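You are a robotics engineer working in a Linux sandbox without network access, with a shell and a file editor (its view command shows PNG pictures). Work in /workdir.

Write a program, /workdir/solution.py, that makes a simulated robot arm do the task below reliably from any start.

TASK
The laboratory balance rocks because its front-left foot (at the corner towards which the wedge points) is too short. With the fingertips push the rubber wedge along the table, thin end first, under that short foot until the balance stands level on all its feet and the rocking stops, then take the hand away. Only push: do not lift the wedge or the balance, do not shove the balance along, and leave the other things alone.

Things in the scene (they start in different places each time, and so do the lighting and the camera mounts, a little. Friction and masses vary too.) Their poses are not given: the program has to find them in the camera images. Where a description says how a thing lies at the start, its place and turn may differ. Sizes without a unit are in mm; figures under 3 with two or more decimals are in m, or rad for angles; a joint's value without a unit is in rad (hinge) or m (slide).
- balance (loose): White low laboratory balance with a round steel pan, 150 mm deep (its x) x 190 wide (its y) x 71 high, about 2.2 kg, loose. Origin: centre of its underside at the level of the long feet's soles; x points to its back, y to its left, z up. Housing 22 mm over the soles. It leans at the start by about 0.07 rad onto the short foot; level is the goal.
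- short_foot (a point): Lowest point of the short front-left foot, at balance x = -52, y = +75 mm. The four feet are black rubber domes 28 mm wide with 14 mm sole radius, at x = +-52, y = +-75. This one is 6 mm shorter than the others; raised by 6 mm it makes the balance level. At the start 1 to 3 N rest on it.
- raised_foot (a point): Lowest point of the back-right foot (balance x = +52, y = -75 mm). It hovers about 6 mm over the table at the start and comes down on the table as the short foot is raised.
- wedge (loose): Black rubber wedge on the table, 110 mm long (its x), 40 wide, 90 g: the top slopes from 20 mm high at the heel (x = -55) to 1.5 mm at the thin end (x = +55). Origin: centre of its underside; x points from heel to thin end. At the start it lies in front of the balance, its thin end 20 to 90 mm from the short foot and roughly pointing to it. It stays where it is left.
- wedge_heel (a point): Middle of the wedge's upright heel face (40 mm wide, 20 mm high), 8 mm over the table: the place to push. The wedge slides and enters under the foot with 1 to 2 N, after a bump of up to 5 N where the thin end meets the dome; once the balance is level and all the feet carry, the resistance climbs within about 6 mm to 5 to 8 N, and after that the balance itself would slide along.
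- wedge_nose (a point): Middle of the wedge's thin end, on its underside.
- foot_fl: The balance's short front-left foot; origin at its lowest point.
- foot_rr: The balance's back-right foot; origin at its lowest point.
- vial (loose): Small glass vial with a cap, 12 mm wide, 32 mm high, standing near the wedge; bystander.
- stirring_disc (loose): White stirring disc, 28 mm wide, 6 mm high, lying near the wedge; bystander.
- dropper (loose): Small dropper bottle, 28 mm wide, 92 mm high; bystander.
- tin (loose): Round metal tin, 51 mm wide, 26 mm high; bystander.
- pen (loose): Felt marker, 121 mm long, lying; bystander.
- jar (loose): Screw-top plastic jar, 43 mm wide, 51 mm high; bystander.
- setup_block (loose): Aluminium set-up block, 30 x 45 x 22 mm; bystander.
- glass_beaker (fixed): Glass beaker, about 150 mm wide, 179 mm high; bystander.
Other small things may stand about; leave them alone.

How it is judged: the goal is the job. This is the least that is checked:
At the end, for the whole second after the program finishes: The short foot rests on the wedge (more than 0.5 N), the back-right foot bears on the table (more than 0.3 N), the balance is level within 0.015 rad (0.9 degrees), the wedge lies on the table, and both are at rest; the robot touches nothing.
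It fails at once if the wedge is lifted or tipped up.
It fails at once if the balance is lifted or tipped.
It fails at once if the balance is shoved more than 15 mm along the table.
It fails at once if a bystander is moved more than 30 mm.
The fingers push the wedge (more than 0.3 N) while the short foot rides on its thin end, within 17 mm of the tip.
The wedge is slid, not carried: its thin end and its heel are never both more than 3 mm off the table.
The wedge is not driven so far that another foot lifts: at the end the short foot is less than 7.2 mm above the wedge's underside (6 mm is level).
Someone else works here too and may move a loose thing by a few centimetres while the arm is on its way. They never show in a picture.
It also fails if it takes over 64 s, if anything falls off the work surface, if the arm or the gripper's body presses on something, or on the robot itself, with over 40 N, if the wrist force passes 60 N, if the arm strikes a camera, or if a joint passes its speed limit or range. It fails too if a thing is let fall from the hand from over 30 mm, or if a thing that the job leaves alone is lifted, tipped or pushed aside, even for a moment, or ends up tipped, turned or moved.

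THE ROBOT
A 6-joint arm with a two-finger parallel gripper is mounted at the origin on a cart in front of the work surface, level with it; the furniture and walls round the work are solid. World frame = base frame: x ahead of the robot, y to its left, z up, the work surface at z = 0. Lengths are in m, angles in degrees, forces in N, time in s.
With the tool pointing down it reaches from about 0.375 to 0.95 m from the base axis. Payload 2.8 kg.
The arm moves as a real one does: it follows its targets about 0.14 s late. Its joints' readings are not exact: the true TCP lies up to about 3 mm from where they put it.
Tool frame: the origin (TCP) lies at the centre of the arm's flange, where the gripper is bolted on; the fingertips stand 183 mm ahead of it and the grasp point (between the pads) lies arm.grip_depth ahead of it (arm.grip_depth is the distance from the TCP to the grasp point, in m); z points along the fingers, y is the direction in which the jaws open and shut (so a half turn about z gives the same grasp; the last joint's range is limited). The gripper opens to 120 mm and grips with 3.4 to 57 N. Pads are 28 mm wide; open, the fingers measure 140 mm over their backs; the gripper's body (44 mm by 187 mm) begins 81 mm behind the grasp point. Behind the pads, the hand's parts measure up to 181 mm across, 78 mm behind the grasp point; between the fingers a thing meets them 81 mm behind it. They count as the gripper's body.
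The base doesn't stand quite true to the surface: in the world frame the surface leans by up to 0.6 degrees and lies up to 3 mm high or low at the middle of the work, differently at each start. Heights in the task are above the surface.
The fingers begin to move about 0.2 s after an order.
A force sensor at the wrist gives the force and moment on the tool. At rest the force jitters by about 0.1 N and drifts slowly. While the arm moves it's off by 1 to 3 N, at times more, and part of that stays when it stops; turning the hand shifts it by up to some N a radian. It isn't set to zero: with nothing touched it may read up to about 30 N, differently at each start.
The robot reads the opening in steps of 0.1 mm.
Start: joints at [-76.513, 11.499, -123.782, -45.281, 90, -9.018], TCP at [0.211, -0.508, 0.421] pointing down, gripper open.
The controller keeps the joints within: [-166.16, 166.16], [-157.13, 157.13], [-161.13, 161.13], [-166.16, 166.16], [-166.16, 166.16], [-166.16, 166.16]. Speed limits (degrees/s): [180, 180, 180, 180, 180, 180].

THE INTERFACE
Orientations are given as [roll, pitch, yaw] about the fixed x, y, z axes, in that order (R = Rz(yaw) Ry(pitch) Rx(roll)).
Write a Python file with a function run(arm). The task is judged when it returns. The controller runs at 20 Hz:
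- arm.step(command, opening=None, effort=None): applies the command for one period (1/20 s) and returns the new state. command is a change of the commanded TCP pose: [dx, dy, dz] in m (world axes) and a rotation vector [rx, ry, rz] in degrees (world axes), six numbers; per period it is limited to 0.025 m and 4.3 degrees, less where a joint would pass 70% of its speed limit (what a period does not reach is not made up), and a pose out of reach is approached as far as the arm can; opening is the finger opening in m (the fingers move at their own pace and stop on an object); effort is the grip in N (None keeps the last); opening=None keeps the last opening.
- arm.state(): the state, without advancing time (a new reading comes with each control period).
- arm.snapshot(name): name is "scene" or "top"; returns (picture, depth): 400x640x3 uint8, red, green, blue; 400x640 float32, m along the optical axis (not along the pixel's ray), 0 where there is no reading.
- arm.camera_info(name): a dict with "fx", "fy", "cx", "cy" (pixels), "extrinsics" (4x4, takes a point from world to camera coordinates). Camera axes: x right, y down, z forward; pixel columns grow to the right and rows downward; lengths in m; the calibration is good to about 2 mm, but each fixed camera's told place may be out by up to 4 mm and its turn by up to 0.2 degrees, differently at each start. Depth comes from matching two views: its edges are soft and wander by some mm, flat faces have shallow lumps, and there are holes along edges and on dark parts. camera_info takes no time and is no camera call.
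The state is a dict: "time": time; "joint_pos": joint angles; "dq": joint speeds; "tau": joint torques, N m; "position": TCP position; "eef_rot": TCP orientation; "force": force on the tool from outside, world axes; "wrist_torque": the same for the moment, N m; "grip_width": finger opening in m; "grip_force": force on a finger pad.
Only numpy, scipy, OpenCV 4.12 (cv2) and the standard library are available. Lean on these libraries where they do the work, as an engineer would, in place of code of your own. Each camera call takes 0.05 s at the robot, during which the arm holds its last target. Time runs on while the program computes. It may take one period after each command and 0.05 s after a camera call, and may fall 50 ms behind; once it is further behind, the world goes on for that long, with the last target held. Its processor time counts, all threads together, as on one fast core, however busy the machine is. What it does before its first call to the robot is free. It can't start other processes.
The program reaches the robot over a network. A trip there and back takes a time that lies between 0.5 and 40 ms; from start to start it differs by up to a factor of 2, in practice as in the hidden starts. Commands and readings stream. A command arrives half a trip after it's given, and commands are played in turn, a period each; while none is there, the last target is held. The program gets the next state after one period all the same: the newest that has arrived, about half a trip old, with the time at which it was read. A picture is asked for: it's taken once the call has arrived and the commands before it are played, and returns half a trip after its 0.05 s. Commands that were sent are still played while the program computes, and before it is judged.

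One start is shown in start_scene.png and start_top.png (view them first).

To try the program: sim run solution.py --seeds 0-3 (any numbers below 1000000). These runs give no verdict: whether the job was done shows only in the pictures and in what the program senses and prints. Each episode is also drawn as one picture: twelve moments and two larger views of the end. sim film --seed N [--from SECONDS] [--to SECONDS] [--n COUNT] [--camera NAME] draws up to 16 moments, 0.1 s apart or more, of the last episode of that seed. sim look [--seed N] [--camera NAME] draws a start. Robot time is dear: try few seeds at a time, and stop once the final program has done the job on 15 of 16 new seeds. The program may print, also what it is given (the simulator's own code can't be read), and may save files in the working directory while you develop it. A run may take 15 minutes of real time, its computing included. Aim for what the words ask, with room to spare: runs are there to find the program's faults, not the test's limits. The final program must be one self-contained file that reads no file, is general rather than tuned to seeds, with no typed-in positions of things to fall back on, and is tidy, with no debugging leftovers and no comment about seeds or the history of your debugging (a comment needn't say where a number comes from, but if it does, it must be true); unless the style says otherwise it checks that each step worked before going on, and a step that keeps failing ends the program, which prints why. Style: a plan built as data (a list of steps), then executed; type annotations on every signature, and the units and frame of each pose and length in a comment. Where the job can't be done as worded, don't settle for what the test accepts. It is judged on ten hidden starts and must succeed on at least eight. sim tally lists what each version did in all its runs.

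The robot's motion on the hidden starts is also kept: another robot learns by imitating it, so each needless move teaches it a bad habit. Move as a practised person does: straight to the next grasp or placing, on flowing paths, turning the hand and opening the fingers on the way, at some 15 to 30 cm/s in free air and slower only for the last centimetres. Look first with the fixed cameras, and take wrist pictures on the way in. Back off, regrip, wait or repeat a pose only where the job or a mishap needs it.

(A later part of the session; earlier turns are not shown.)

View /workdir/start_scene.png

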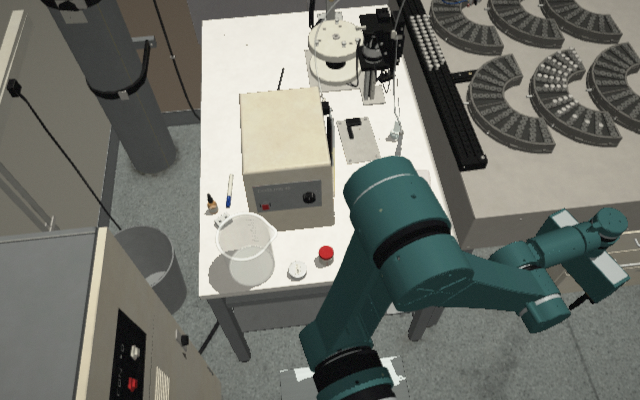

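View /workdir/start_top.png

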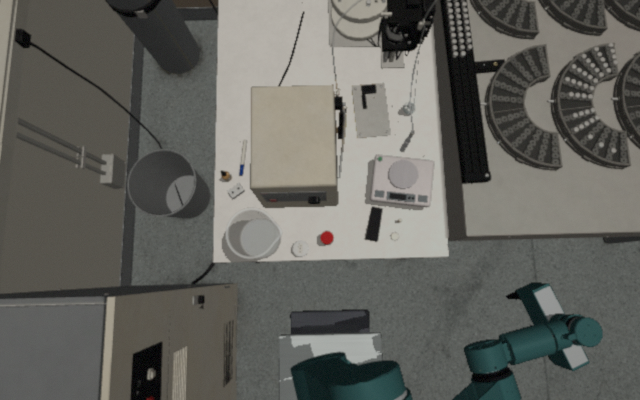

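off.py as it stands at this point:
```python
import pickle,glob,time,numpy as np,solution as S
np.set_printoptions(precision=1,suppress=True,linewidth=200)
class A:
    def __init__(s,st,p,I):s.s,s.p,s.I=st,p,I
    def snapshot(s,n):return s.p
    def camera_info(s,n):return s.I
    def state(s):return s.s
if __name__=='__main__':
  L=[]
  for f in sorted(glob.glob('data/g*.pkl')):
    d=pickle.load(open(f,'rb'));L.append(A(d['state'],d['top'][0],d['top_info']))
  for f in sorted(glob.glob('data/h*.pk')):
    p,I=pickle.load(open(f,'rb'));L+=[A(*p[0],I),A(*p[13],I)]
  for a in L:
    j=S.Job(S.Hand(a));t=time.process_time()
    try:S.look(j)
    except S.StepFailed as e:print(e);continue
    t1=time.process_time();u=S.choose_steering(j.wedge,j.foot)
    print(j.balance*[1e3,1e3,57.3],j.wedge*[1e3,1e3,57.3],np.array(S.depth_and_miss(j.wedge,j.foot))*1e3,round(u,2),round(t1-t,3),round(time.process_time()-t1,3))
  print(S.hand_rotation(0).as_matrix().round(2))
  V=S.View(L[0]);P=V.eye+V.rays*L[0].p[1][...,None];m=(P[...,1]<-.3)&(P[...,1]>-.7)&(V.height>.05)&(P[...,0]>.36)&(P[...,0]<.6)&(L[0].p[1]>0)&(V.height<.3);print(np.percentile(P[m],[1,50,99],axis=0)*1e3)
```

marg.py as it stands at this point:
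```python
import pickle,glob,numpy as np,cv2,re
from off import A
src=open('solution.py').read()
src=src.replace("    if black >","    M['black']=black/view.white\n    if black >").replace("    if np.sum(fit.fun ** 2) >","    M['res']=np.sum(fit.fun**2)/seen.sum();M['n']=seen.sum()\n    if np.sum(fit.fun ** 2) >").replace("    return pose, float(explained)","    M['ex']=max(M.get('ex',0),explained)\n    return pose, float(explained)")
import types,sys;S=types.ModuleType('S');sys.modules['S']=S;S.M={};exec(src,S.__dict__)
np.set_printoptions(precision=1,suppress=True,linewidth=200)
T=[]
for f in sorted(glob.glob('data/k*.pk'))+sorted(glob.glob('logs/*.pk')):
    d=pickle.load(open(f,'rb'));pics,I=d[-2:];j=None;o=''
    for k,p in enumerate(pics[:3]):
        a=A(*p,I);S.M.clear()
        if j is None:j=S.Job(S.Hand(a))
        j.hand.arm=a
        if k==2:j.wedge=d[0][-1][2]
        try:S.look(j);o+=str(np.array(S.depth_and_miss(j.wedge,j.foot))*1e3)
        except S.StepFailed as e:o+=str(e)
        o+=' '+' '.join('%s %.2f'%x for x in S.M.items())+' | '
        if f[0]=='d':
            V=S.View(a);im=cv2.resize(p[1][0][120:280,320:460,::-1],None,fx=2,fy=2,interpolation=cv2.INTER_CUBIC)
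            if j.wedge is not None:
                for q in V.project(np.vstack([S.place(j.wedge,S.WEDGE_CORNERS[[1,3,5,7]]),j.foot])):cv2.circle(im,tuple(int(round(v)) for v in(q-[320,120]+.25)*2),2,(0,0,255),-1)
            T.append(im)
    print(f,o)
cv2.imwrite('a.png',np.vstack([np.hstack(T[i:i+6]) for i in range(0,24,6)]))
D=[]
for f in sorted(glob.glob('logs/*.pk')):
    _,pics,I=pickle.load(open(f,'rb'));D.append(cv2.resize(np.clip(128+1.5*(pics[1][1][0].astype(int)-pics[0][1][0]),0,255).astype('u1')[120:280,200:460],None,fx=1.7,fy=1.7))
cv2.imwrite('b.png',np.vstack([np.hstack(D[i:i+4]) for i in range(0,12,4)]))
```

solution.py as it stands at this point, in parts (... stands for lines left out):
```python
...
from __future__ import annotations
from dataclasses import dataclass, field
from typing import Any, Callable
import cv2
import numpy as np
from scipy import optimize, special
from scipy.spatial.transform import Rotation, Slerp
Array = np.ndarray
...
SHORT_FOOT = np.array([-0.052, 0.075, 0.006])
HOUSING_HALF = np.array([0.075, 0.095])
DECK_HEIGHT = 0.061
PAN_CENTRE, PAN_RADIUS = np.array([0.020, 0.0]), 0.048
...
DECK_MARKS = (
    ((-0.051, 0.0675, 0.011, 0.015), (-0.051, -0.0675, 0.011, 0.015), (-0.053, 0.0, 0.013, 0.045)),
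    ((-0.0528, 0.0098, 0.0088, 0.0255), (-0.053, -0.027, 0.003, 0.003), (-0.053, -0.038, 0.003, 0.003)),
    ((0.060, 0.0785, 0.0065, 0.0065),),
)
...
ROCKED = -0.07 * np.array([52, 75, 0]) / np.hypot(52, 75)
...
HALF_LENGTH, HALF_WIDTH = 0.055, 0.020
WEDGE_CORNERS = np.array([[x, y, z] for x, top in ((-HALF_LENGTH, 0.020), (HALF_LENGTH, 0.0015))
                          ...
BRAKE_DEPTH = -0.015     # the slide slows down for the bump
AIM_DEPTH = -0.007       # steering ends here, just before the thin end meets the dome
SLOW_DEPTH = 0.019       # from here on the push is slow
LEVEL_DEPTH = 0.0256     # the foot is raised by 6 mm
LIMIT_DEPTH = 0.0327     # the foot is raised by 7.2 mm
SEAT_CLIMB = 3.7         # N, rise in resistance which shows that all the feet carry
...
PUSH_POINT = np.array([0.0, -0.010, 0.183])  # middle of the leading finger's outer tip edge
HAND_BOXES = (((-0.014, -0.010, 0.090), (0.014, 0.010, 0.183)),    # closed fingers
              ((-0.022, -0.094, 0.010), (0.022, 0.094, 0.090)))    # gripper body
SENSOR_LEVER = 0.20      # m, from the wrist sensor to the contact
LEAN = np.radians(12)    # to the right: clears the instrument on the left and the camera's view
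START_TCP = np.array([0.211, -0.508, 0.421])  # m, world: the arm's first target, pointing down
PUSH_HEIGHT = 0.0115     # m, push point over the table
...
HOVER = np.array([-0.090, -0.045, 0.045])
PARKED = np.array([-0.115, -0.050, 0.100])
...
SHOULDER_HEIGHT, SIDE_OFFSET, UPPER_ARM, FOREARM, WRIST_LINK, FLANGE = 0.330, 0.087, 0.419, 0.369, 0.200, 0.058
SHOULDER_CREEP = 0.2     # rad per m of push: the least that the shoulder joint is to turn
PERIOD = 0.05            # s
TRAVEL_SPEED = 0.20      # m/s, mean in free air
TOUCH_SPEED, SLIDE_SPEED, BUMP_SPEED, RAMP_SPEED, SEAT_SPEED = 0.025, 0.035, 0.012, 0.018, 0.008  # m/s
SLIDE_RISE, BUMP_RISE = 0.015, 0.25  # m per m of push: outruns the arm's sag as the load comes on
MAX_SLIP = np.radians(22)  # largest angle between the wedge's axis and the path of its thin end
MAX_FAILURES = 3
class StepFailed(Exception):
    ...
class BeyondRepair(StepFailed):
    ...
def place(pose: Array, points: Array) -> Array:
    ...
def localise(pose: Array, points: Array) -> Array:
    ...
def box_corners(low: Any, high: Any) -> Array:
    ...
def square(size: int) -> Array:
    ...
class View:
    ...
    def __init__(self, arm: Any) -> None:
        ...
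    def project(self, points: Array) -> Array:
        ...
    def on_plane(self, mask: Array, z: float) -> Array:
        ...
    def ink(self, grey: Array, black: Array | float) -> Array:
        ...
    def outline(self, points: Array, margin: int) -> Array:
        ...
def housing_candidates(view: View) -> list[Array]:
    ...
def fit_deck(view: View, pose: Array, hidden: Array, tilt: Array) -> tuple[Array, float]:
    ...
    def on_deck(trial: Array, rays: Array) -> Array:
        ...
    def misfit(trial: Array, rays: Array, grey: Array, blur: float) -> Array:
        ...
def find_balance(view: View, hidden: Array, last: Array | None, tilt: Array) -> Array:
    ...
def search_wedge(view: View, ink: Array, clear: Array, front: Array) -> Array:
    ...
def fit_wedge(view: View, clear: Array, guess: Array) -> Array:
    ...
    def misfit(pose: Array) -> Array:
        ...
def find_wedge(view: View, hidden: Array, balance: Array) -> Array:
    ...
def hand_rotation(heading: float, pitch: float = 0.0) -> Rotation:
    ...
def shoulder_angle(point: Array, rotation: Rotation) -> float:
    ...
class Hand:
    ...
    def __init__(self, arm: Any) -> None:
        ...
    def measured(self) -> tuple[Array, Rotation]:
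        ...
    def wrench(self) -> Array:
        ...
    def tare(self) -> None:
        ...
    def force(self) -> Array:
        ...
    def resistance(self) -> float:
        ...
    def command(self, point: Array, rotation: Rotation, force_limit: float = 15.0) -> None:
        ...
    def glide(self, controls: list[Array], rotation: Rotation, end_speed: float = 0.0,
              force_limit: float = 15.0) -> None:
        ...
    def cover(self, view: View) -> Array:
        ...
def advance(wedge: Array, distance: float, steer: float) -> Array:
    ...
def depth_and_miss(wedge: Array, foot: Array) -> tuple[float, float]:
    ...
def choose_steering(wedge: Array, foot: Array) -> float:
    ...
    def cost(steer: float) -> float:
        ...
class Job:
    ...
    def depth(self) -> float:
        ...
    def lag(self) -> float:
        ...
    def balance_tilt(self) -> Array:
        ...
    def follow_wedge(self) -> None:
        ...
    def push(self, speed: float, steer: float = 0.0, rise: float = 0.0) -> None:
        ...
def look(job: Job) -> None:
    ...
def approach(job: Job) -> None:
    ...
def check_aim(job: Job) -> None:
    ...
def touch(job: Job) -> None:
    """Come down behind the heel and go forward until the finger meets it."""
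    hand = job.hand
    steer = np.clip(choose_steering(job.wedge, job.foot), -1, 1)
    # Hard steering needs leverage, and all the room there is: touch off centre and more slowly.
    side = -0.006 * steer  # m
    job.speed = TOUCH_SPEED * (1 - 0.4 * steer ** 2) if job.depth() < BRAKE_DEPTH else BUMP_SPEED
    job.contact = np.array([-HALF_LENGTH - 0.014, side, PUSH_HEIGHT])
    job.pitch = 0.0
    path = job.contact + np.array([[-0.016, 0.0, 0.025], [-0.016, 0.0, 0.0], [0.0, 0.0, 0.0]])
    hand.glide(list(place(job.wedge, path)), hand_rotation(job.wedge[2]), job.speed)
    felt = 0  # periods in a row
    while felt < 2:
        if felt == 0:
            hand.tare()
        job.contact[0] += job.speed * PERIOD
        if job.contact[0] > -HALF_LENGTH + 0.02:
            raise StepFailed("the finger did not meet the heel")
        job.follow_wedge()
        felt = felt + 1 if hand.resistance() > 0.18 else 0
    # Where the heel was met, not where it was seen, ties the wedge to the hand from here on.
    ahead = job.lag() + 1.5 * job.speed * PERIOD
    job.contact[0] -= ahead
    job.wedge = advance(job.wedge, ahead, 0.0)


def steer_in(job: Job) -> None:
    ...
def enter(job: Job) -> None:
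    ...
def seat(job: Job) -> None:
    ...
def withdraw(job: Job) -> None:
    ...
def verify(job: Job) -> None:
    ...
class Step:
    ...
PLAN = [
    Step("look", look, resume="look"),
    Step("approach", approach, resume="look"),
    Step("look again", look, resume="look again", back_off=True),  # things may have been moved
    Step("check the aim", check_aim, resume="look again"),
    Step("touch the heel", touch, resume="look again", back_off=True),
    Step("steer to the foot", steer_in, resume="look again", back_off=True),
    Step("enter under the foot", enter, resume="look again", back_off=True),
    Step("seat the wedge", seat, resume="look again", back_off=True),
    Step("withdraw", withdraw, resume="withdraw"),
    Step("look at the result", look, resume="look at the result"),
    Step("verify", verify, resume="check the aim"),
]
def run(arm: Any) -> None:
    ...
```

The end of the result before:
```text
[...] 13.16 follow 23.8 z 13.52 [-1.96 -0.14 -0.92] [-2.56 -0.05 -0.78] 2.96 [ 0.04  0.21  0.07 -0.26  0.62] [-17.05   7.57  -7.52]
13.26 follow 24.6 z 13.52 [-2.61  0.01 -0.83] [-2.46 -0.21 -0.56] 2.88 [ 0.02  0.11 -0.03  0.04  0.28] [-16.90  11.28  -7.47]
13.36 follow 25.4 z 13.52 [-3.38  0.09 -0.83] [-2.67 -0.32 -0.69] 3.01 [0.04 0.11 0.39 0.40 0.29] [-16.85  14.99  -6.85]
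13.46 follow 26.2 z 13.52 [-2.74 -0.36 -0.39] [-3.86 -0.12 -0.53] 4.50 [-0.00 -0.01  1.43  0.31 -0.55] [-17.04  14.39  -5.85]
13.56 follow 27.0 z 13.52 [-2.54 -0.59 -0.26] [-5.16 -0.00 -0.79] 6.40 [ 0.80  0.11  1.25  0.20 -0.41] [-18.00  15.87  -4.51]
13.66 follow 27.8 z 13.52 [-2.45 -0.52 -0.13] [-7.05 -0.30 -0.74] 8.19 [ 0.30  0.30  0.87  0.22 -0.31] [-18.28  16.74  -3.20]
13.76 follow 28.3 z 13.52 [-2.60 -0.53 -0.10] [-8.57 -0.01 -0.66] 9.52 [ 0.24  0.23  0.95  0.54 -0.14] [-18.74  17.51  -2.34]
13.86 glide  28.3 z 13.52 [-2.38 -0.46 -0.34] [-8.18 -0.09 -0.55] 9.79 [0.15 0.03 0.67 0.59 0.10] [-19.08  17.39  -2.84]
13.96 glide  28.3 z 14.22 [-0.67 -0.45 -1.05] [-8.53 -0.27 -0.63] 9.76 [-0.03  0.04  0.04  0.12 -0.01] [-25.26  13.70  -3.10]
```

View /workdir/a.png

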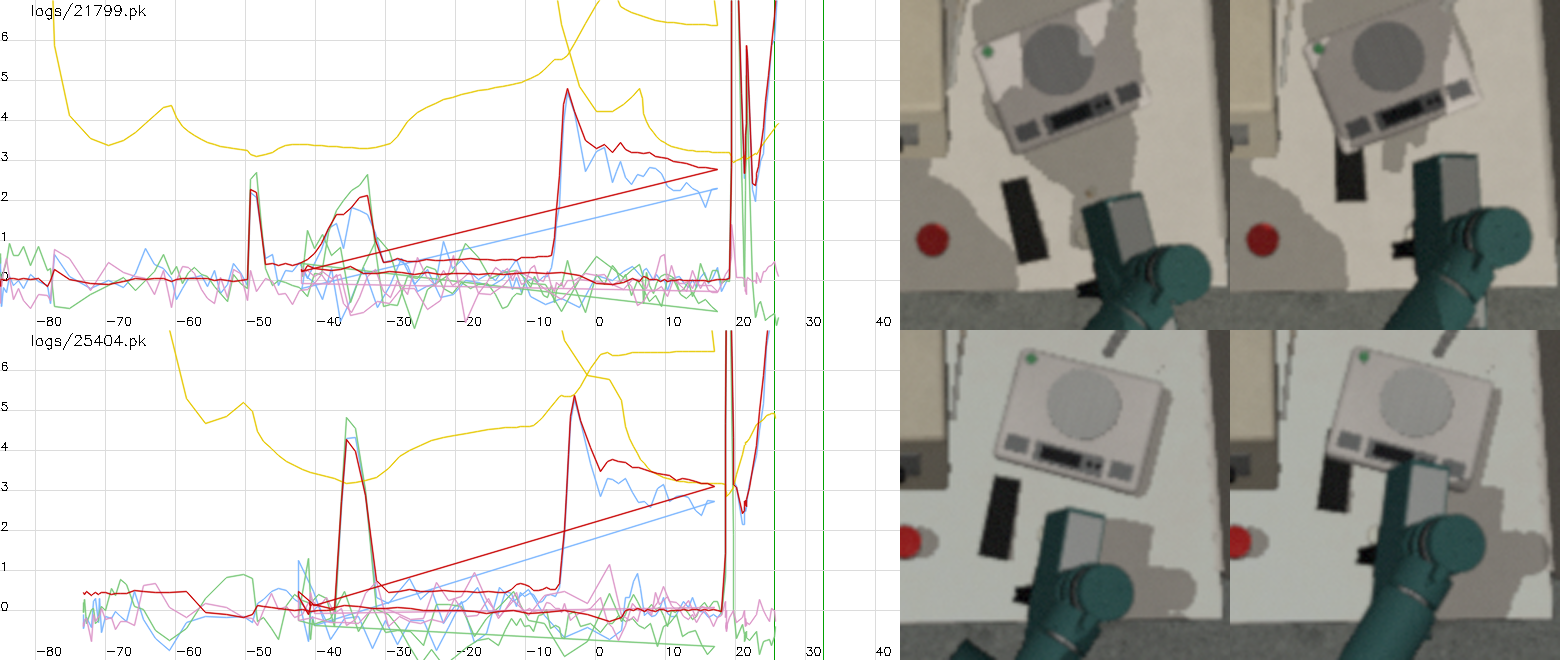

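```bash
cd /workdir; python3 - <<'E'
s=open('solution.py').read()
def rep(a,b):
    global s
    assert s.count(a)==1,a
    s=s.replace(a,b)
rep("        job.contact[0] += job.speed * PERIOD\n","        job.contact += job.speed * PERIOD * np.array([1.0, 0.0, SLIDE_RISE])\n")
rep("        felt = felt + 1 if hand.resistance() > 0.18 else 0\n","        in_range = job.contact[0] > -HALF_LENGTH - 0.010\n        felt = felt + 1 if in_range and hand.resistance() > 0.18 else 0\n")
open('solution.py','w').write(s)
E
cat solution.py; awk 'length>110{print FILENAME": "FNR}' solution.py
```

```text
"""Level a rocking balance by pushing a rubber wedge under its short foot.

The top camera finds the balance and the wedge. The back of the closed fingers lies flat on
the wedge's heel, steers the thin end to the foot and drives it in until the resistance climbs.

Units are m, rad, N and s. The frame is the world (robot base) frame unless a comment names
another. A "table pose" is the array [x, y, heading] of a thing's origin and x axis.
"""
from __future__ import annotations

from dataclasses import dataclass, field
from typing import Any, Callable

import cv2
import numpy as np
from scipy import optimize, special
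from scipy.spatial.transform import Rotation, Slerp

Array = np.ndarray

# Balance: m, balance frame.
SHORT_FOOT = np.array([-0.052, 0.075, 0.006])
HOUSING_HALF = np.array([0.075, 0.095])
DECK_HEIGHT = 0.061
PAN_CENTRE, PAN_RADIUS = np.array([0.020, 0.0]), 0.048
# Marks on the deck, grouped by shade; each is (x, y, half depth, half width).
DECK_MARKS = (
    ((-0.051, 0.0675, 0.011, 0.015), (-0.051, -0.0675, 0.011, 0.015), (-0.053, 0.0, 0.013, 0.045)),
    ((-0.0528, 0.0098, 0.0088, 0.0255), (-0.053, -0.027, 0.003, 0.003), (-0.053, -0.038, 0.003, 0.003)),
    ((0.060, 0.0785, 0.0065, 0.0065),),
)
# Rotation vector (rad, balance frame) of the balance while the short foot is on the table.
ROCKED = -0.07 * np.array([52, 75, 0]) / np.hypot(52, 75)

# Wedge: m, wedge frame.
HALF_LENGTH, HALF_WIDTH = 0.055, 0.020
WEDGE_CORNERS = np.array([[x, y, z] for x, top in ((-HALF_LENGTH, 0.020), (HALF_LENGTH, 0.0015))
                          for y in (-HALF_WIDTH, HALF_WIDTH) for z in (0.0, top)])
# "Depth" is how far the thin end has passed the short foot's centre, m along the wedge.
BRAKE_DEPTH = -0.015     # the slide slows down for the bump
AIM_DEPTH = -0.007       # steering ends here, just before the thin end meets the dome
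SLOW_DEPTH = 0.019       # from here on the push is slow
LEVEL_DEPTH = 0.0256     # the foot is raised by 6 mm
LIMIT_DEPTH = 0.0327     # the foot is raised by 7.2 mm
SEAT_CLIMB = 3.7         # N, rise in resistance which shows that all the feet carry

# Hand: m, tool frame.
PUSH_POINT = np.array([0.0, -0.010, 0.183])  # middle of the leading finger's outer tip edge
HAND_BOXES = (((-0.014, -0.010, 0.090), (0.014, 0.010, 0.183)),    # closed fingers
              ((-0.022, -0.094, 0.010), (0.022, 0.094, 0.090)))    # gripper body
SENSOR_LEVER = 0.20      # m, from the wrist sensor to the contact
LEAN = np.radians(12)    # to the right: clears the instrument on the left and the camera's view
START_TCP = np.array([0.211, -0.508, 0.421])  # m, world: the arm's first target, pointing down
PUSH_HEIGHT = 0.0115     # m, push point over the table
# Places of the push point, m, wedge frame; from both the camera sees the whole wedge.
HOVER = np.array([-0.090, -0.045, 0.045])
PARKED = np.array([-0.115, -0.050, 0.100])

# Arm: m, link lengths and offsets.
SHOULDER_HEIGHT, SIDE_OFFSET, UPPER_ARM, FOREARM, WRIST_LINK, FLANGE = 0.330, 0.087, 0.419, 0.369, 0.200, 0.058
SHOULDER_CREEP = 0.2     # rad per m of push: the least that the shoulder joint is to turn

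PERIOD = 0.05            # s
TRAVEL_SPEED = 0.20      # m/s, mean in free air
TOUCH_SPEED, SLIDE_SPEED, BUMP_SPEED, RAMP_SPEED, SEAT_SPEED = 0.025, 0.035, 0.012, 0.018, 0.008  # m/s
SLIDE_RISE, BUMP_RISE = 0.015, 0.25  # m per m of push: outruns the arm's sag as the load comes on
MAX_SLIP = np.radians(22)  # largest angle between the wedge's axis and the path of its thin end
MAX_FAILURES = 3


class StepFailed(Exception):
    """A step's check did not pass; the message says why."""


class BeyondRepair(StepFailed):
    """A failure that more pushing cannot mend."""


def place(pose: Array, points: Array) -> Array:
    """Take points (m) from the frame of a table pose to the world frame."""
    return points @ Rotation.from_euler("z", pose[2]).as_matrix().T + [pose[0], pose[1], 0.0]


def localise(pose: Array, points: Array) -> Array:
    """Take points (m) from the world frame to the frame of a table pose."""
    return (points - [pose[0], pose[1], 0.0]) @ Rotation.from_euler("z", pose[2]).as_matrix()


def box_corners(low: Any, high: Any) -> Array:
    """The eight corners of an axis-aligned box, in the unit and frame of its limits."""
    return np.array(np.meshgrid(*zip(low, high))).reshape(3, -1).T


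def square(size: int) -> Array:
    """A square structuring element, size in pixels."""
    return np.ones((size, size), np.uint8)


# ---------------------------------------------------------------------------------- vision

class View:
    """One picture of the top camera, with each pixel's ray and height over the table."""

    def __init__(self, arm: Any) -> None:
        picture, depth = arm.snapshot("top")
        info = arm.camera_info("top")
        self.extrinsics = np.asarray(info["extrinsics"])
        self.focal = np.array([info["fx"], info["fy"]])    # pixels
        self.centre = np.array([info["cx"], info["cy"]])   # pixels
        to_world = np.linalg.inv(self.extrinsics).astype(np.float32)
        self.eye = to_world[:3, 3]                         # m, world
        across = ((np.arange(depth.shape[1]) - info["cx"]) / info["fx"]).astype(np.float32)
        down = ((np.arange(depth.shape[0]) - info["cy"]) / info["fy"]).astype(np.float32)
        self.rays = (across[None, :, None] * to_world[:3, 0]
                     + (down[:, None, None] * to_world[:3, 1] + to_world[:3, 2]))
        self.grey = cv2.cvtColor(picture, cv2.COLOR_RGB2GRAY).astype(np.float32)
        z = np.where(depth > 0, self.eye[2] + self.rays[..., 2] * depth, np.nan)
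        table = np.abs(z) < 0.025
        self.height = z - np.median(z[table][::8])         # m over the table, NaN in holes
        self.white = float(np.percentile(self.grey[table][::8], 70))

    def project(self, points: Array) -> Array:
        """Pixels (column, row) of world points (m)."""
        seen = points @ self.extrinsics[:3, :3].T + self.extrinsics[:3, 3]
        return seen[..., :2] / seen[..., 2:] * self.focal + self.centre

    def on_plane(self, mask: Array, z: float) -> Array:
        """World points (m) where the masked pixels' rays meet the level plane at height z."""
        rays = self.rays[mask]
        return self.eye + rays * ((z - self.eye[2]) / rays[:, 2:])

    def ink(self, grey: Array, black: Array | float) -> Array:
        """1 for grey levels like the rubber's `black`, near 0 for the table, even in shadow."""
        return np.clip(1.1 - (grey - black) / (0.45 * np.maximum(self.white - black, 1.0)), 0.0, 1.0)

    def outline(self, points: Array, margin: int) -> Array:
        """Mask of the convex body with these world corners (m), grown by margin pixels."""
        mask = np.zeros(self.grey.shape, np.uint8)
        cv2.fillConvexPoly(mask, cv2.convexHull(np.rint(self.project(points)).astype(np.int32)), 1)
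        return cv2.dilate(mask, square(2 * margin + 1)) > 0


def housing_candidates(view: View) -> list[Array]:
    """Rough table poses of raised patches that have the balance's height and about its size."""
    raised = ((view.height > 0.035) & (view.height < 0.09)).astype(np.uint8)
    count, labels, stats, _ = cv2.connectedComponentsWithStats(
        cv2.morphologyEx(raised, cv2.MORPH_OPEN, square(7)))
    poses = []
    for label in 1 + np.flatnonzero(stats[1:count, cv2.CC_STAT_AREA] > 1500):
        points = view.on_plane(labels == label, DECK_HEIGHT)[:, :2].astype(np.float32)
        centre, size, angle = cv2.minAreaRect(points)
        if np.all(np.abs(np.sort(size) - 2 * HOUSING_HALF) < 0.04):
            angle -= 90 * (size[0] > size[1])
            poses.append(np.array([*centre, np.radians((angle + 90) % 180 - 90)]))
    return poses


def fit_deck(view: View, pose: Array, hidden: Array, tilt: Array) -> tuple[Array, float]:
    """Refine the balance's table pose on its deck marks; also the share of contrast explained."""
    def on_deck(trial: Array, rays: Array) -> Array:
        turn = Rotation.from_euler("z", trial[2]).as_matrix() @ tilt
        eye, rays = (view.eye - [trial[0], trial[1], 0.0]) @ turn, rays @ turn
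        return (eye + rays * ((DECK_HEIGHT - eye[2]) / rays[:, 2:]))[:, :2]

    def misfit(trial: Array, rays: Array, grey: Array, blur: float) -> Array:
        x, y = on_deck(trial, rays).T
        shades = np.column_stack([np.ones_like(x)] + [
            sum(special.expit((dx - np.abs(x - mx)) / blur) * special.expit((dy - np.abs(y - my)) / blur)
                for mx, my, dx, dy in marks) for marks in DECK_MARKS])
        return shades @ np.linalg.lstsq(shades, grey, rcond=None)[0] - grey

    deck = box_corners((*-HOUSING_HALF, DECK_HEIGHT), (*HOUSING_HALF, DECK_HEIGHT))
    region = view.outline(place(pose, deck), 6) & ~hidden
    lighting = cv2.morphologyEx(view.grey, cv2.MORPH_CLOSE, square(13))  # shadows without the marks
    rays, grey = view.rays[region], view.grey[region] / (lighting[region] + 1.0)
    explained = 0.0
    for blur in (0.0025, 0.001):  # m
        points = on_deck(pose, rays)
        used = (np.all(np.abs(points) < HOUSING_HALF - 0.006, axis=1) & (points @ [1.0, -1.3] < 0.07)
                & (np.linalg.norm(points - PAN_CENTRE, axis=1) > PAN_RADIUS + 0.006))
        if used.sum() < 300:
            return pose, 0.0
        fit = optimize.least_squares(misfit, pose, x_scale=[0.001, 0.001, 0.01], ftol=1e-3,
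                                     max_nfev=15, args=(rays[used], grey[used], blur))
        pose, explained = fit.x, 1 - np.var(fit.fun) / np.var(grey[used])
    return pose, float(explained)


def find_balance(view: View, hidden: Array, last: Array | None, tilt: Array) -> Array:
    """The balance's table pose, looked for first where it was last seen."""
    if last is not None:
        pose, explained = fit_deck(view, last, hidden, tilt)
        if explained > 0.8:
            return pose
    fits = [fit_deck(view, rough, hidden, tilt) for rough in housing_candidates(view)]
    pose, explained = max(fits, key=lambda fit: fit[1], default=(None, 0.0))
    if explained < 0.6:
        raise StepFailed("the balance is not to be seen")
    return pose


def search_wedge(view: View, ink: Array, clear: Array, front: Array) -> Array:
    """Rough table pose of the wedge, by template matching round the table pose `front`."""
    cell, reach, half = 0.003, 60, 24  # m; cells; cells
    steps = np.arange(-reach, reach + 1) * cell
    grid = np.stack(np.broadcast_arrays(steps[:, None], steps[None, :], 0.008), axis=-1)
    pixels = view.project(place(front, grid)).astype(np.float32)
    evidence = cv2.remap(((2 * ink - 1) * clear).astype(np.float32), pixels, None, cv2.INTER_LINEAR)
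    patch = grid[reach - half:reach + half + 1, reach - half:reach + half + 1]
    best, pose = -np.inf, front
    for turn in np.radians(np.arange(-45, 46, 5)):
        x, y, _ = np.abs(localise(np.array([0.0, 0.0, turn]), patch)).transpose(2, 0, 1)
        template = ((x < HALF_LENGTH) & (y < HALF_WIDTH)).astype(np.float32)
        score = cv2.matchTemplate(evidence, template, cv2.TM_CCORR)
        row, column = np.unravel_index(score.argmax(), score.shape)
        if score[row, column] > best:
            best = score[row, column]
            pose = np.array([*place(front, grid[row + half, column + half])[:2], front[2] + turn])
    return pose


def fit_wedge(view: View, clear: Array, guess: Array) -> Array:
    """Refine the wedge's table pose on the visible part of its outline."""
    corners = place(guess, WEDGE_CORNERS)
    hull = WEDGE_CORNERS[cv2.convexHull(view.project(corners).astype(np.float32), returnPoints=False).ravel()]
    inside = view.outline(place(guess, WEDGE_CORNERS * [0.85, 0.6, 1.0]), 0) & clear
    if inside.sum() < 70:
        raise StepFailed("too little of the wedge is to be seen")
    region = view.outline(corners, 4) & clear
    # Glare can make the rubber lighter at one end than at the other.
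    along_inside, along = (localise(guess, view.on_plane(mask, 0.008))[:, 0] for mask in (inside, region))
    black = np.polyval(np.polyfit(along_inside, view.grey[inside], 1), along)
    pixels, seen = np.argwhere(region)[:, ::-1], view.ink(view.grey[region], black)

    def misfit(pose: Array) -> Array:
        outline = view.project(place(pose, hull))
        edges = np.roll(outline, -1, axis=0) - outline
        normals = edges[:, ::-1] * [1, -1] / np.linalg.norm(edges, axis=1, keepdims=True)
        outside = (pixels @ normals.T - np.sum(outline * normals, axis=1)).max(axis=1)  # pixels
        # Blur leaves the full black 0.9 pixels inside the true edge. The weak pull to the
        # guess holds whatever the visible edges leave open.
        return np.r_[special.expit(-(outside + 0.9) / 0.25) - seen, (pose - guess) * [30, 30, 1]]

    fit = optimize.least_squares(misfit, guess, x_scale=[0.001, 0.001, 0.01], ftol=1e-3, max_nfev=20)
    if np.sum(fit.fun ** 2) > 0.25 * seen.sum():
        raise StepFailed("the dark patch before the balance does not have the wedge's shape")
    return fit.x


def find_wedge(view: View, hidden: Array, balance: Array) -> Array:
    """The table pose of the wedge that lies before the balance's short foot."""
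    housing = box_corners((*-HOUSING_HALF, 0.012), (*HOUSING_HALF, DECK_HEIGHT))
    clear = ~(hidden | view.outline(place(balance, housing), 1) | (np.abs(view.height) > 0.04))
    front = np.array([*place(balance, SHORT_FOOT - [0.10, 0.0, 0.0])[:2], balance[2]])
    nearby = view.outline(place(front, box_corners((-0.08, -0.06, 0.0), (0.08, 0.06, 0.0))), 0) & clear
    if nearby.sum() < 100:
        raise StepFailed("the table before the balance is hidden")
    black = np.percentile(view.grey[nearby], 4)
    if black > 0.6 * view.white:
        raise StepFailed("nothing dark lies before the balance")
    ink = view.ink(view.grey, max(black, (black + 0.3 * view.white) / 2))
    return fit_wedge(view, clear, search_wedge(view, ink, clear, front))


# ---------------------------------------------------------------------------------- motion

def hand_rotation(heading: float, pitch: float = 0.0) -> Rotation:
    """Tool orientation with the leading finger's tip edge square to the heading (rad, world).

    A positive pitch (rad) leans the hand back about that edge.
    """
    lean = Rotation.from_euler("ZXY", [heading, LEAN, -pitch])
    return lean * Rotation.from_euler("xz", [np.pi, -np.pi / 2])


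def shoulder_angle(point: Array, rotation: Rotation) -> float:
    """The second joint's angle (rad) that puts the push point (m, world) there."""
    axis = rotation.apply([0.0, 0.0, 1.0])
    wrist = point - rotation.apply(PUSH_POINT) - FLANGE * axis
    azimuth = np.arctan2(wrist[1], wrist[0]) - np.arcsin(SIDE_OFFSET / np.hypot(*wrist[:2]))
    outward = np.array([np.cos(azimuth), np.sin(azimuth), 0.0])
    link = np.cross(axis, np.cross([0.0, 0.0, 1.0], outward))
    joint = wrist - WRIST_LINK * link / np.linalg.norm(link)
    out, up = joint @ outward, joint[2] - SHOULDER_HEIGHT
< truncated lines 285-299 >
...   self.readings = [self.wrench()]
        self.zero = self.readings[0]

    def measured(self) -> tuple[Array, Rotation]:
        """The push point (m, world) and tool orientation as last read."""
        rotation = Rotation.from_euler("xyz", self.state["eef_rot"], degrees=True)
        return self.state["position"] + rotation.apply(PUSH_POINT), rotation

    def wrench(self) -> Array:
        """Wrist force (N) and moment (N m), world axes, not zeroed."""
        return np.r_[self.state["force"], self.state["wrist_torque"]]

    def tare(self) -> None:
        """Take the last few readings as those of a free hand."""
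        self.zero = np.median(self.readings[-6:], axis=0)

    def force(self) -> Array:
        """Force on the hand (N, world), mean of two readings."""
        return (np.mean(self.readings[-2:], axis=0) - self.zero)[:3]

    def resistance(self) -> float:
        """Force (N) against the push, from the wrist moment, which is quieter than the force."""
        left = -self.rotation.apply([1.0, 0.0, 0.0])
        return float((self.readings[-1] - self.zero)[3:] @ left / SENSOR_LEVER)

    def command(self, point: Array, rotation: Rotation, force_limit: float = 15.0) -> None:
        """Send the push point (m, world) and orientation for one period, fingers shut."""
        shift = point - rotation.apply(PUSH_POINT) - (self.point - self.rotation.apply(PUSH_POINT))
        turn = (rotation * self.rotation.inv()).as_rotvec(degrees=True)
        self.state = self.arm.step(np.r_[shift, turn], opening=0.0, effort=20.0)
        self.point, self.rotation = point, rotation
        self.readings.append(self.wrench())
        if np.linalg.norm(self.force()) > force_limit:
            raise StepFailed("the hand has run into something")

    def glide(self, controls: list[Array], rotation: Rotation, end_speed: float = 0.0,
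              force_limit: float = 15.0) -> None:
        """Follow a Bezier curve (control points: m, world) from rest to end_speed (m/s)."""
        nodes = np.array([self.point, *controls])
        order, along = np.arange(len(nodes)), np.linspace(0.0, 1.0, 200)[:, None]
        curve = (special.comb(order[-1], order) * along ** order * (1 - along) ** order[::-1]) @ nodes
        arc = np.r_[0.0, np.cumsum(np.linalg.norm(np.diff(curve, axis=0), axis=1))]
        angle = (rotation * self.rotation.inv()).magnitude()
        count = int(np.ceil(max(arc[-1] / TRAVEL_SPEED, 4.0 * np.sqrt(arc[-1]), angle / 0.6) / PERIOD))
        turn = Slerp([0.0, 1.0], Rotation.concatenate([self.rotation, rotation]))
        for t in np.arange(1, count + 1) / count:
            eased = t * t * (3 - 2 * t)
            distance = arc[-1] * eased + end_speed * count * PERIOD * t * t * (t - 1)
            point = np.array([np.interp(distance, arc, axis) for axis in curve.T])
            self.command(point, turn(min(eased, 1.0)), force_limit)

    def cover(self, view: View) -> Array:
        """Mask of the pixels that show the robot, other tall things or the floor."""
        self.state = self.arm.state()
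        _, rotation = self.measured()
        off_table = (np.abs(view.height) > 0.09).astype(np.uint8)
        fringe = np.isnan(view.height) & (cv2.dilate(off_table, square(13)) > 0)
        hidden = fringe | (cv2.dilate(off_table, square(3)) > 0)
        for low, high in HAND_BOXES:
            hidden |= view.outline(self.state["position"] + rotation.apply(box_corners(low, high)), 3)
        return hidden


def advance(wedge: Array, distance: float, steer: float) -> Array:
    """The wedge's table pose after its thin end has gone `distance` (m) with constant steering.

    Steering of +-1 makes the thin end slip left or right at MAX_SLIP; the wedge turns the
    same way as it goes, so that the flat finger can hold it and the heel swings out little.
    """
    turn = steer * MAX_SLIP * distance / 0.07
    course = wedge[2] + np.clip(steer, -1, 1) * MAX_SLIP + turn / 2
    heading = wedge[2] + turn
    angles = np.array([wedge[2], course, heading])
    lengths = np.array([HALF_LENGTH, distance * np.sinc(turn / (2 * np.pi)), -HALF_LENGTH])
    return np.array([wedge[0] + lengths @ np.cos(angles), wedge[1] + lengths @ np.sin(angles), heading])


def depth_and_miss(wedge: Array, foot: Array) -> tuple[float, float]:
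    """The wedge's depth under the foot, and how far left of its axis the foot lies (m)."""
    x, y, _ = localise(wedge, foot)
    return float(HALF_LENGTH - x), float(y)


def choose_steering(wedge: Array, foot: Array) -> float:
    """The gentlest steering that brings the foot near the wedge's axis by AIM_DEPTH."""
    to_go = AIM_DEPTH - depth_and_miss(wedge, foot)[0]  # m

    def cost(steer: float) -> float:
        pose = wedge
        for _ in range(4):
            pose = advance(pose, AIM_DEPTH - depth_and_miss(pose, foot)[0], steer)
        effort = (steer ** 4 + 0.2 * steer ** 2) * (to_go + 0.005) / 0.04
        miss = depth_and_miss(pose, foot)[1]
        return (miss / 0.004) ** 2 + (miss / 0.010) ** 6 + effort

    if to_go <= 0:
        return 0.0
    best = optimize.minimize_scalar(cost, bounds=(-2, 2), method="bounded", options={"xatol": 0.02})
    return float(best.x)


# ---------------------------------------------------------------------------------- the job

@dataclass
class Job:
    """What the steps know and hand on to each other."""

    hand: Hand
    balance: Array | None = None     # table pose
    foot: Array | None = None        # m, world: the short foot
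    wedge: Array | None = None       # table pose; during the push, where the commands take it
    contact: Array = field(default_factory=lambda: np.zeros(3))  # m, wedge frame: the push point
    speed: float = 0.0               # m/s, of the push
    pitch: float = 0.0               # rad, backward lean of the hand
    climb: float = 0.0               # N, rise in resistance at the end of the push

    def depth(self) -> float:
        """The wedge's depth (m) as last seen or commanded."""
        return depth_and_miss(self.wedge, self.foot)[0]

    def lag(self) -> float:
        """How far (m) the hand is behind its command, along the wedge."""
        measured = self.hand.measured()[0]
        return float((localise(self.wedge, self.hand.point) - localise(self.wedge, measured))[0])

    def balance_tilt(self) -> Array:
        """The balance's lean (matrix, its own frame) that goes with the wedge's depth."""
        engaged = self.wedge is not None and self.depth() > 0
        raised = np.interp(self.depth(), [0.0, LEVEL_DEPTH], [0.28, 1.0]) if engaged else 0.0
        return Rotation.from_rotvec((1 - raised) * ROCKED).as_matrix()

    def follow_wedge(self) -> None:
        """Send the push point to its place behind the wedge for one period.

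        The shoulder joint sticks when it reverses, and the finger then wanders up and down by
        some mm; leaning the hand back, just as much as needed, keeps that joint turning one way.
        """
        point, heading = place(self.wedge, self.contact), self.wedge[2]
        wanted = shoulder_angle(self.hand.point, self.hand.rotation) + SHOULDER_CREEP * self.speed * PERIOD
        angle, leaning = (shoulder_angle(point, hand_rotation(heading, self.pitch + more)) for more in (0, 0.01))
        self.pitch += np.clip(0.01 * (wanted - angle) / (leaning - angle), 0.0, 0.004)
        self.hand.command(point, hand_rotation(heading, self.pitch), force_limit=25.0)

    def push(self, speed: float, steer: float = 0.0, rise: float = 0.0) -> None:
        """Push the wedge for one period, easing towards the speed (m/s); rise is in m per m.

        A finger that sinks even slightly drags the heel down by friction and clamps the wedge
        to the table. If that happens, it waits and creeps upwards until the wedge is free.
        """
        if self.hand.force()[2] > 2.0:
            rise = BUMP_RISE
            if self.hand.resistance() > 4.5:
                speed = 0.0
                self.contact[2] += 0.002 * PERIOD
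        self.speed += np.clip(speed - self.speed, -0.006, 0.004)
        self.contact[2] += rise * self.speed * PERIOD
        if self.contact[2] > PUSH_HEIGHT + 0.007:
            raise StepFailed("the wedge is stuck")
        self.wedge = advance(self.wedge, self.speed * PERIOD, steer)
        self.follow_wedge()


def look(job: Job) -> None:
    """Find the balance, its short foot and the wedge."""
    view = View(job.hand.arm)
    hidden, tilt = job.hand.cover(view), job.balance_tilt()
    balance = find_balance(view, hidden, job.balance, tilt)
    job.wedge = find_wedge(view, hidden, balance)
    job.balance, job.foot = balance, place(balance, tilt @ SHORT_FOOT)


def approach(job: Job) -> None:
    """Swing in over the small things to just short of the heel, shutting the fingers."""
    hover = place(job.wedge, HOVER)
    job.hand.glide([hover + [0.0, 0.0, 0.07], hover], hand_rotation(job.wedge[2]))


def check_aim(job: Job) -> None:
    """Check that steering can bring the thin end on to the foot."""
    pose = job.wedge
    for _ in range(4):
        to_go = max(0.0, AIM_DEPTH - depth_and_miss(pose, job.foot)[0])
        pose = advance(pose, to_go, choose_steering(pose, job.foot))
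    if abs(depth_and_miss(pose, job.foot)[1]) > HALF_WIDTH:
        raise BeyondRepair("the wedge points too far past the foot to be steered under it")


def touch(job: Job) -> None:
    """Come down behind the heel and go forward until the finger meets it."""
    hand = job.hand
    steer = np.clip(choose_steering(job.wedge, job.foot), -1, 1)
    # Hard steering needs leverage, and all the room there is: touch off centre and more slowly.
    side = -0.006 * steer  # m
    job.speed = TOUCH_SPEED * (1 - 0.4 * steer ** 2) if job.depth() < BRAKE_DEPTH else BUMP_SPEED
    job.contact = np.array([-HALF_LENGTH - 0.014, side, PUSH_HEIGHT])
    job.pitch = 0.0
    path = job.contact + np.array([[-0.016, 0.0, 0.025], [-0.016, 0.0, 0.0], [0.0, 0.0, 0.0]])
    hand.glide(list(place(job.wedge, path)), hand_rotation(job.wedge[2]), job.speed)
    felt = 0  # periods in a row
    while felt < 2:
        if felt == 0:
            hand.tare()
        job.contact += job.speed * PERIOD * np.array([1.0, 0.0, SLIDE_RISE])
        if job.contact[0] > -HALF_LENGTH + 0.02:
            raise StepFailed("the finger did not meet the heel")
        job.follow_wedge()
        in_range = job.contact[0] > -HALF_LENGTH - 0.010
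        felt = felt + 1 if in_range and hand.resistance() > 0.18 else 0
    # Where the heel was met, not where it was seen, ties the wedge to the hand from here on.
    ahead = job.lag() + 1.5 * job.speed * PERIOD
    job.contact[0] -= ahead
    job.wedge = advance(job.wedge, ahead, 0.0)


def steer_in(job: Job) -> None:
    """Slide the wedge up to the foot, steering its thin end on to it."""
    while job.depth() < AIM_DEPTH:
        steer = choose_steering(job.wedge, job.foot)
        speed = SLIDE_SPEED / (1 + 0.5 * steer ** 2) if job.depth() < BRAKE_DEPTH else BUMP_SPEED
        job.push(speed, steer, SLIDE_RISE if job.depth() < AIM_DEPTH - 0.0015 else BUMP_RISE)


def enter(job: Job) -> None:
    """Push the thin end under the dome; a resistance that stays high would shove the balance."""
    bump_end = 0.003  # m, depth; brought forward once the bump is felt
    hard_going = 0.0  # m
    while job.depth() < SLOW_DEPTH:
        if job.depth() < bump_end:
            job.push(BUMP_SPEED, rise=BUMP_RISE)
        else:
            job.push(RAMP_SPEED)
        if job.hand.resistance() > 1.5:
            bump_end = np.clip(job.depth() + 0.001, -0.003, bump_end)
        if job.hand.resistance() > 6.0:
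            hard_going += job.speed * PERIOD
        if hard_going > 0.007:
            raise StepFailed("the wedge does not go under the foot")


def seat(job: Job) -> None:
    """Push on slowly until the resistance climbs, but never near the depth that lifts a foot."""
    lowest, depth = np.inf, job.depth() - job.lag()  # N; m
    job.climb = 0.0
    while depth < (LEVEL_DEPTH - 0.0005 if job.climb > SEAT_CLIMB else LIMIT_DEPTH - 0.004):
        job.push(SEAT_SPEED)
        lowest, depth = min(lowest, job.hand.resistance()), job.depth() - job.lag()
        job.climb = job.hand.resistance() - lowest
    for _ in range(2):
        job.push(0.0)


def withdraw(job: Job) -> None:
    """Take the finger straight back off the heel, then up and out of the camera's way."""
    start = localise(job.wedge, job.hand.point)
    path = np.array([start + [-0.025, 0.0, 0.01], start + [-0.04, 0.0, 0.04], PARKED])  # m, wedge frame
    job.hand.glide(list(place(job.wedge, path)), job.hand.rotation, force_limit=np.inf)


def verify(job: Job) -> None:
    """Check that the foot stands on the wedge where the balance is level."""
    depth, miss = depth_and_miss(job.wedge, job.foot)
    where = f"the foot is {1000 * depth:.1f} mm up the wedge and {1000 * miss:.1f} mm off its axis"
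    if abs(miss) > HALF_WIDTH or depth > LIMIT_DEPTH:
        raise BeyondRepair(where)
    # The rubber feet give, so all four carry from some mm before LEVEL_DEPTH.
    if depth < LEVEL_DEPTH - (0.004 if job.climb > SEAT_CLIMB / 2 else 0.001):
        raise StepFailed(where)
    print(f"Done: the resistance rose by {job.climb:.1f} N; {where}.")


@dataclass(frozen=True)
class Step:
    """One step of the plan, and what to do if it fails."""

    name: str
    action: Callable[[Job], None]
    resume: str              # name of the step to go on from
    back_off: bool = False   # withdraw the hand first


PLAN = [
    Step("look", look, resume="look"),
    Step("approach", approach, resume="look"),
    Step("look again", look, resume="look again", back_off=True),  # things may have been moved
    Step("check the aim", check_aim, resume="look again"),
    Step("touch the heel", touch, resume="look again", back_off=True),
    Step("steer to the foot", steer_in, resume="look again", back_off=True),
    Step("enter under the foot", enter, resume="look again", back_off=True),
    Step("seat the wedge", seat, resume="look again", back_off=True),
    Step("withdraw", withdraw, resume="withdraw"),
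    Step("look at the result", look, resume="look at the result"),
    Step("verify", verify, resume="check the aim"),
]


def run(arm: Any) -> None:
    """Execute the plan; after a failed step, back off and resume, a few times at most."""
    job = Job(Hand(arm))
    names = [step.name for step in PLAN]
    index = failures = 0
    while index < len(PLAN):
        step = PLAN[index]
        try:
            step.action(job)
            index += 1
        except StepFailed as reason:
            failures += 1
            print(f"Step '{step.name}' failed: {reason}.")
            if step.back_off:
                withdraw(job)
            if failures > MAX_FAILURES or isinstance(reason, BeyondRepair):
                print("Giving up.")
                return
            index = names.index(step.resume)
solution.py: 60
solution.py: 438
```

```bash
cd /workdir; python3 - <<'E'
s=open('solution.py').read()
def rep(a,b):
    global s
    assert s.count(a)==1,a
    s=s.replace(a,b)
rep('''SHOULDER_HEIGHT, SIDE_OFFSET, UPPER_ARM, FOREARM, WRIST_LINK, FLANGE = 0.330, 0.087, 0.419, 0.369, 0.200, 0.058
''','''SHOULDER_HEIGHT, SIDE_OFFSET = 0.330, 0.087
UPPER_ARM, FOREARM, WRIST_LINK, FLANGE = 0.419, 0.369, 0.200, 0.058
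''')
rep('''        angle, leaning = (shoulder_angle(point, hand_rotation(heading, self.pitch + more)) for more in (0, 0.01))
''','''        angle = shoulder_angle(point, hand_rotation(heading, self.pitch))
        leaning = shoulder_angle(point, hand_rotation(heading, self.pitch + 0.01))
''')
rep("if self.hand.force()[2] > 2.0:","if self.hand.force()[2] > 2.0 and self.hand.resistance() > 1.5:")
rep('''        used = (np.all(''','''        # Inside the deck's rim, off the pan and off the bare back-right corner.
        used = (np.all(''')
rep("    count, labels, stats, _ =","    _, labels, stats, _ =");rep("stats[1:count,","stats[1:,")
rep("low: Any, high: Any","low: Sequence[float], high: Sequence[float]");rep("Any, Callable","Any, Callable, Sequence")
rep("from both the camera sees the whole wedge","at both the hand is out of the camera's way")
rep('''"""Refine the balance's table pose on its deck marks; also the share of contrast explained."""
    def on_deck(trial: Array, rays: Array) -> Array:
''','''"""Refine the balance's table pose on its deck marks; also the share of contrast explained."""
    def on_deck(trial: Array, rays: Array) -> Array:  # m, balance frame
''')
rep("[0.0, 0.0, 0.0]])\n    hand.glide","[0.0, 0.0, 0.0]])  # m\n    hand.glide")
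rep("job.contact = np.array([-HALF_LENGTH - 0.014, side, PUSH_HEIGHT])","job.contact = np.array([-HALF_LENGTH - 0.014, side, PUSH_HEIGHT])  # m, wedge frame")
rep("    ahead = job.lag() + 1.5 * job.speed * PERIOD","    ahead = job.lag() + 1.5 * job.speed * PERIOD  # m, commanded beyond the first touch")
rep("    front = np.array([*place(balance, SHORT_FOOT","    # Table pose 0.1 m before the short foot: the middle of the search.\n    front = np.array([*place(balance, SHORT_FOOT")
open('solution.py','w').write(s)
E
python3 - <<'E'
import pickle,glob,numpy as np,solution as S
from off import A
rng=np.random.default_rng(0);w=0
for f in glob.glob('data/k*.pk'):
    p,I=pickle.load(open(f,'rb'));j=S.Job(S.Hand(A(*p[0],I)));S.look(j);b=j.balance.copy()
    for k in range(6):
        j.balance=b+rng.uniform(-1,1,3)*[.035,.035,.2]*rng.uniform(.2,1);S.look(j);w=max(w,np.linalg.norm(j.balance[:2]-b[:2]))
print('worst re-find error',w)
E
sim run solution.py --seeds 200-207 | grep -v drawn
```

```text
worst re-find error 6.985072245883853e-05
seed 200: ran (11.97 s, 0.07 s of it while the program computed)
  peaks (forces smoothed over 0.04 s; joint_speed as a share of its limit): {'wrist_N': 7.06, 'joint_speed': 0.23}
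  printed:
    Done: the resistance rose by 4.1 N; the foot is 25.5 mm up the wedge and 0.7 mm off its axis.
seed 201: ran (11.96 s, 0.07 s of it while the program computed)
  peaks (forces smoothed over 0.04 s; joint_speed as a share of its limit): {'wrist_N': 7.2, 'joint_speed': 0.22}
  printed:
    Done: the resistance rose by 4.0 N; the foot is 25.5 mm up the wedge and -2.1 mm off its axis.
seed 202: ran (11.56 s)
  peaks (forces smoothed over 0.04 s; joint_speed as a share of its limit): {'wrist_N': 6.06, 'joint_speed': 0.22}
  printed:
    Done: the resistance rose by 4.1 N; the foot is 24.9 mm up the wedge and -2.2 mm off its axis.
seed 203: ran (12.02 s, 0.17 s of it while the program computed)
  peaks (forces smoothed over 0.04 s; joint_speed as a share of its limit): {'wrist_N': 7.49, 'joint_speed': 0.22}
  printed:
    Done: the resistance rose by 4.7 N; the foot is 24.4 mm up the wedge and 1.3 mm off its axis.
seed 204: ran (11.63 s, 0.18 s of it while the program computed)
  peaks (forces smoothed over 0.04 s; joint_speed as a share of its limit): {'wrist_N': 6.32, 'joint_speed': 0.22}
  printed:
    Done: the resistance rose by 3.9 N; the foot is 24.8 mm up the wedge and -1.0 mm off its axis.
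seed 205: ran (11.95 s, 0.12 s of it while the program computed)
  peaks (forces smoothed over 0.04 s; joint_speed as a share of its limit): {'wrist_N': 6.64, 'joint_speed': 0.15}
  printed:
    Done: the resistance rose by 3.9 N; the foot is 25.1 mm up the wedge and 0.8 mm off its axis.
seed 206: ran (12.71 s, 0.1 s of it while the program computed)
  peaks (forces smoothed over 0.04 s; joint_speed as a share of its limit): {'wrist_N': 6.69, 'joint_speed': 0.24}
  printed:
    Done: the resistance rose by 3.9 N; the foot is 23.7 mm up the wedge and -1.0 mm off its axis.
seed 207: ran (12.32 s, 0.28 s of it while the program computed)
  peaks (forces smoothed over 0.04 s; joint_speed as a share of its limit): {'wrist_N': 6.23, 'joint_speed': 0.19}
  printed:
    Done: the resistance rose by 3.9 N; the foot is 23.5 mm up the wedge and 1.5 mm off its axis.
8 run
```

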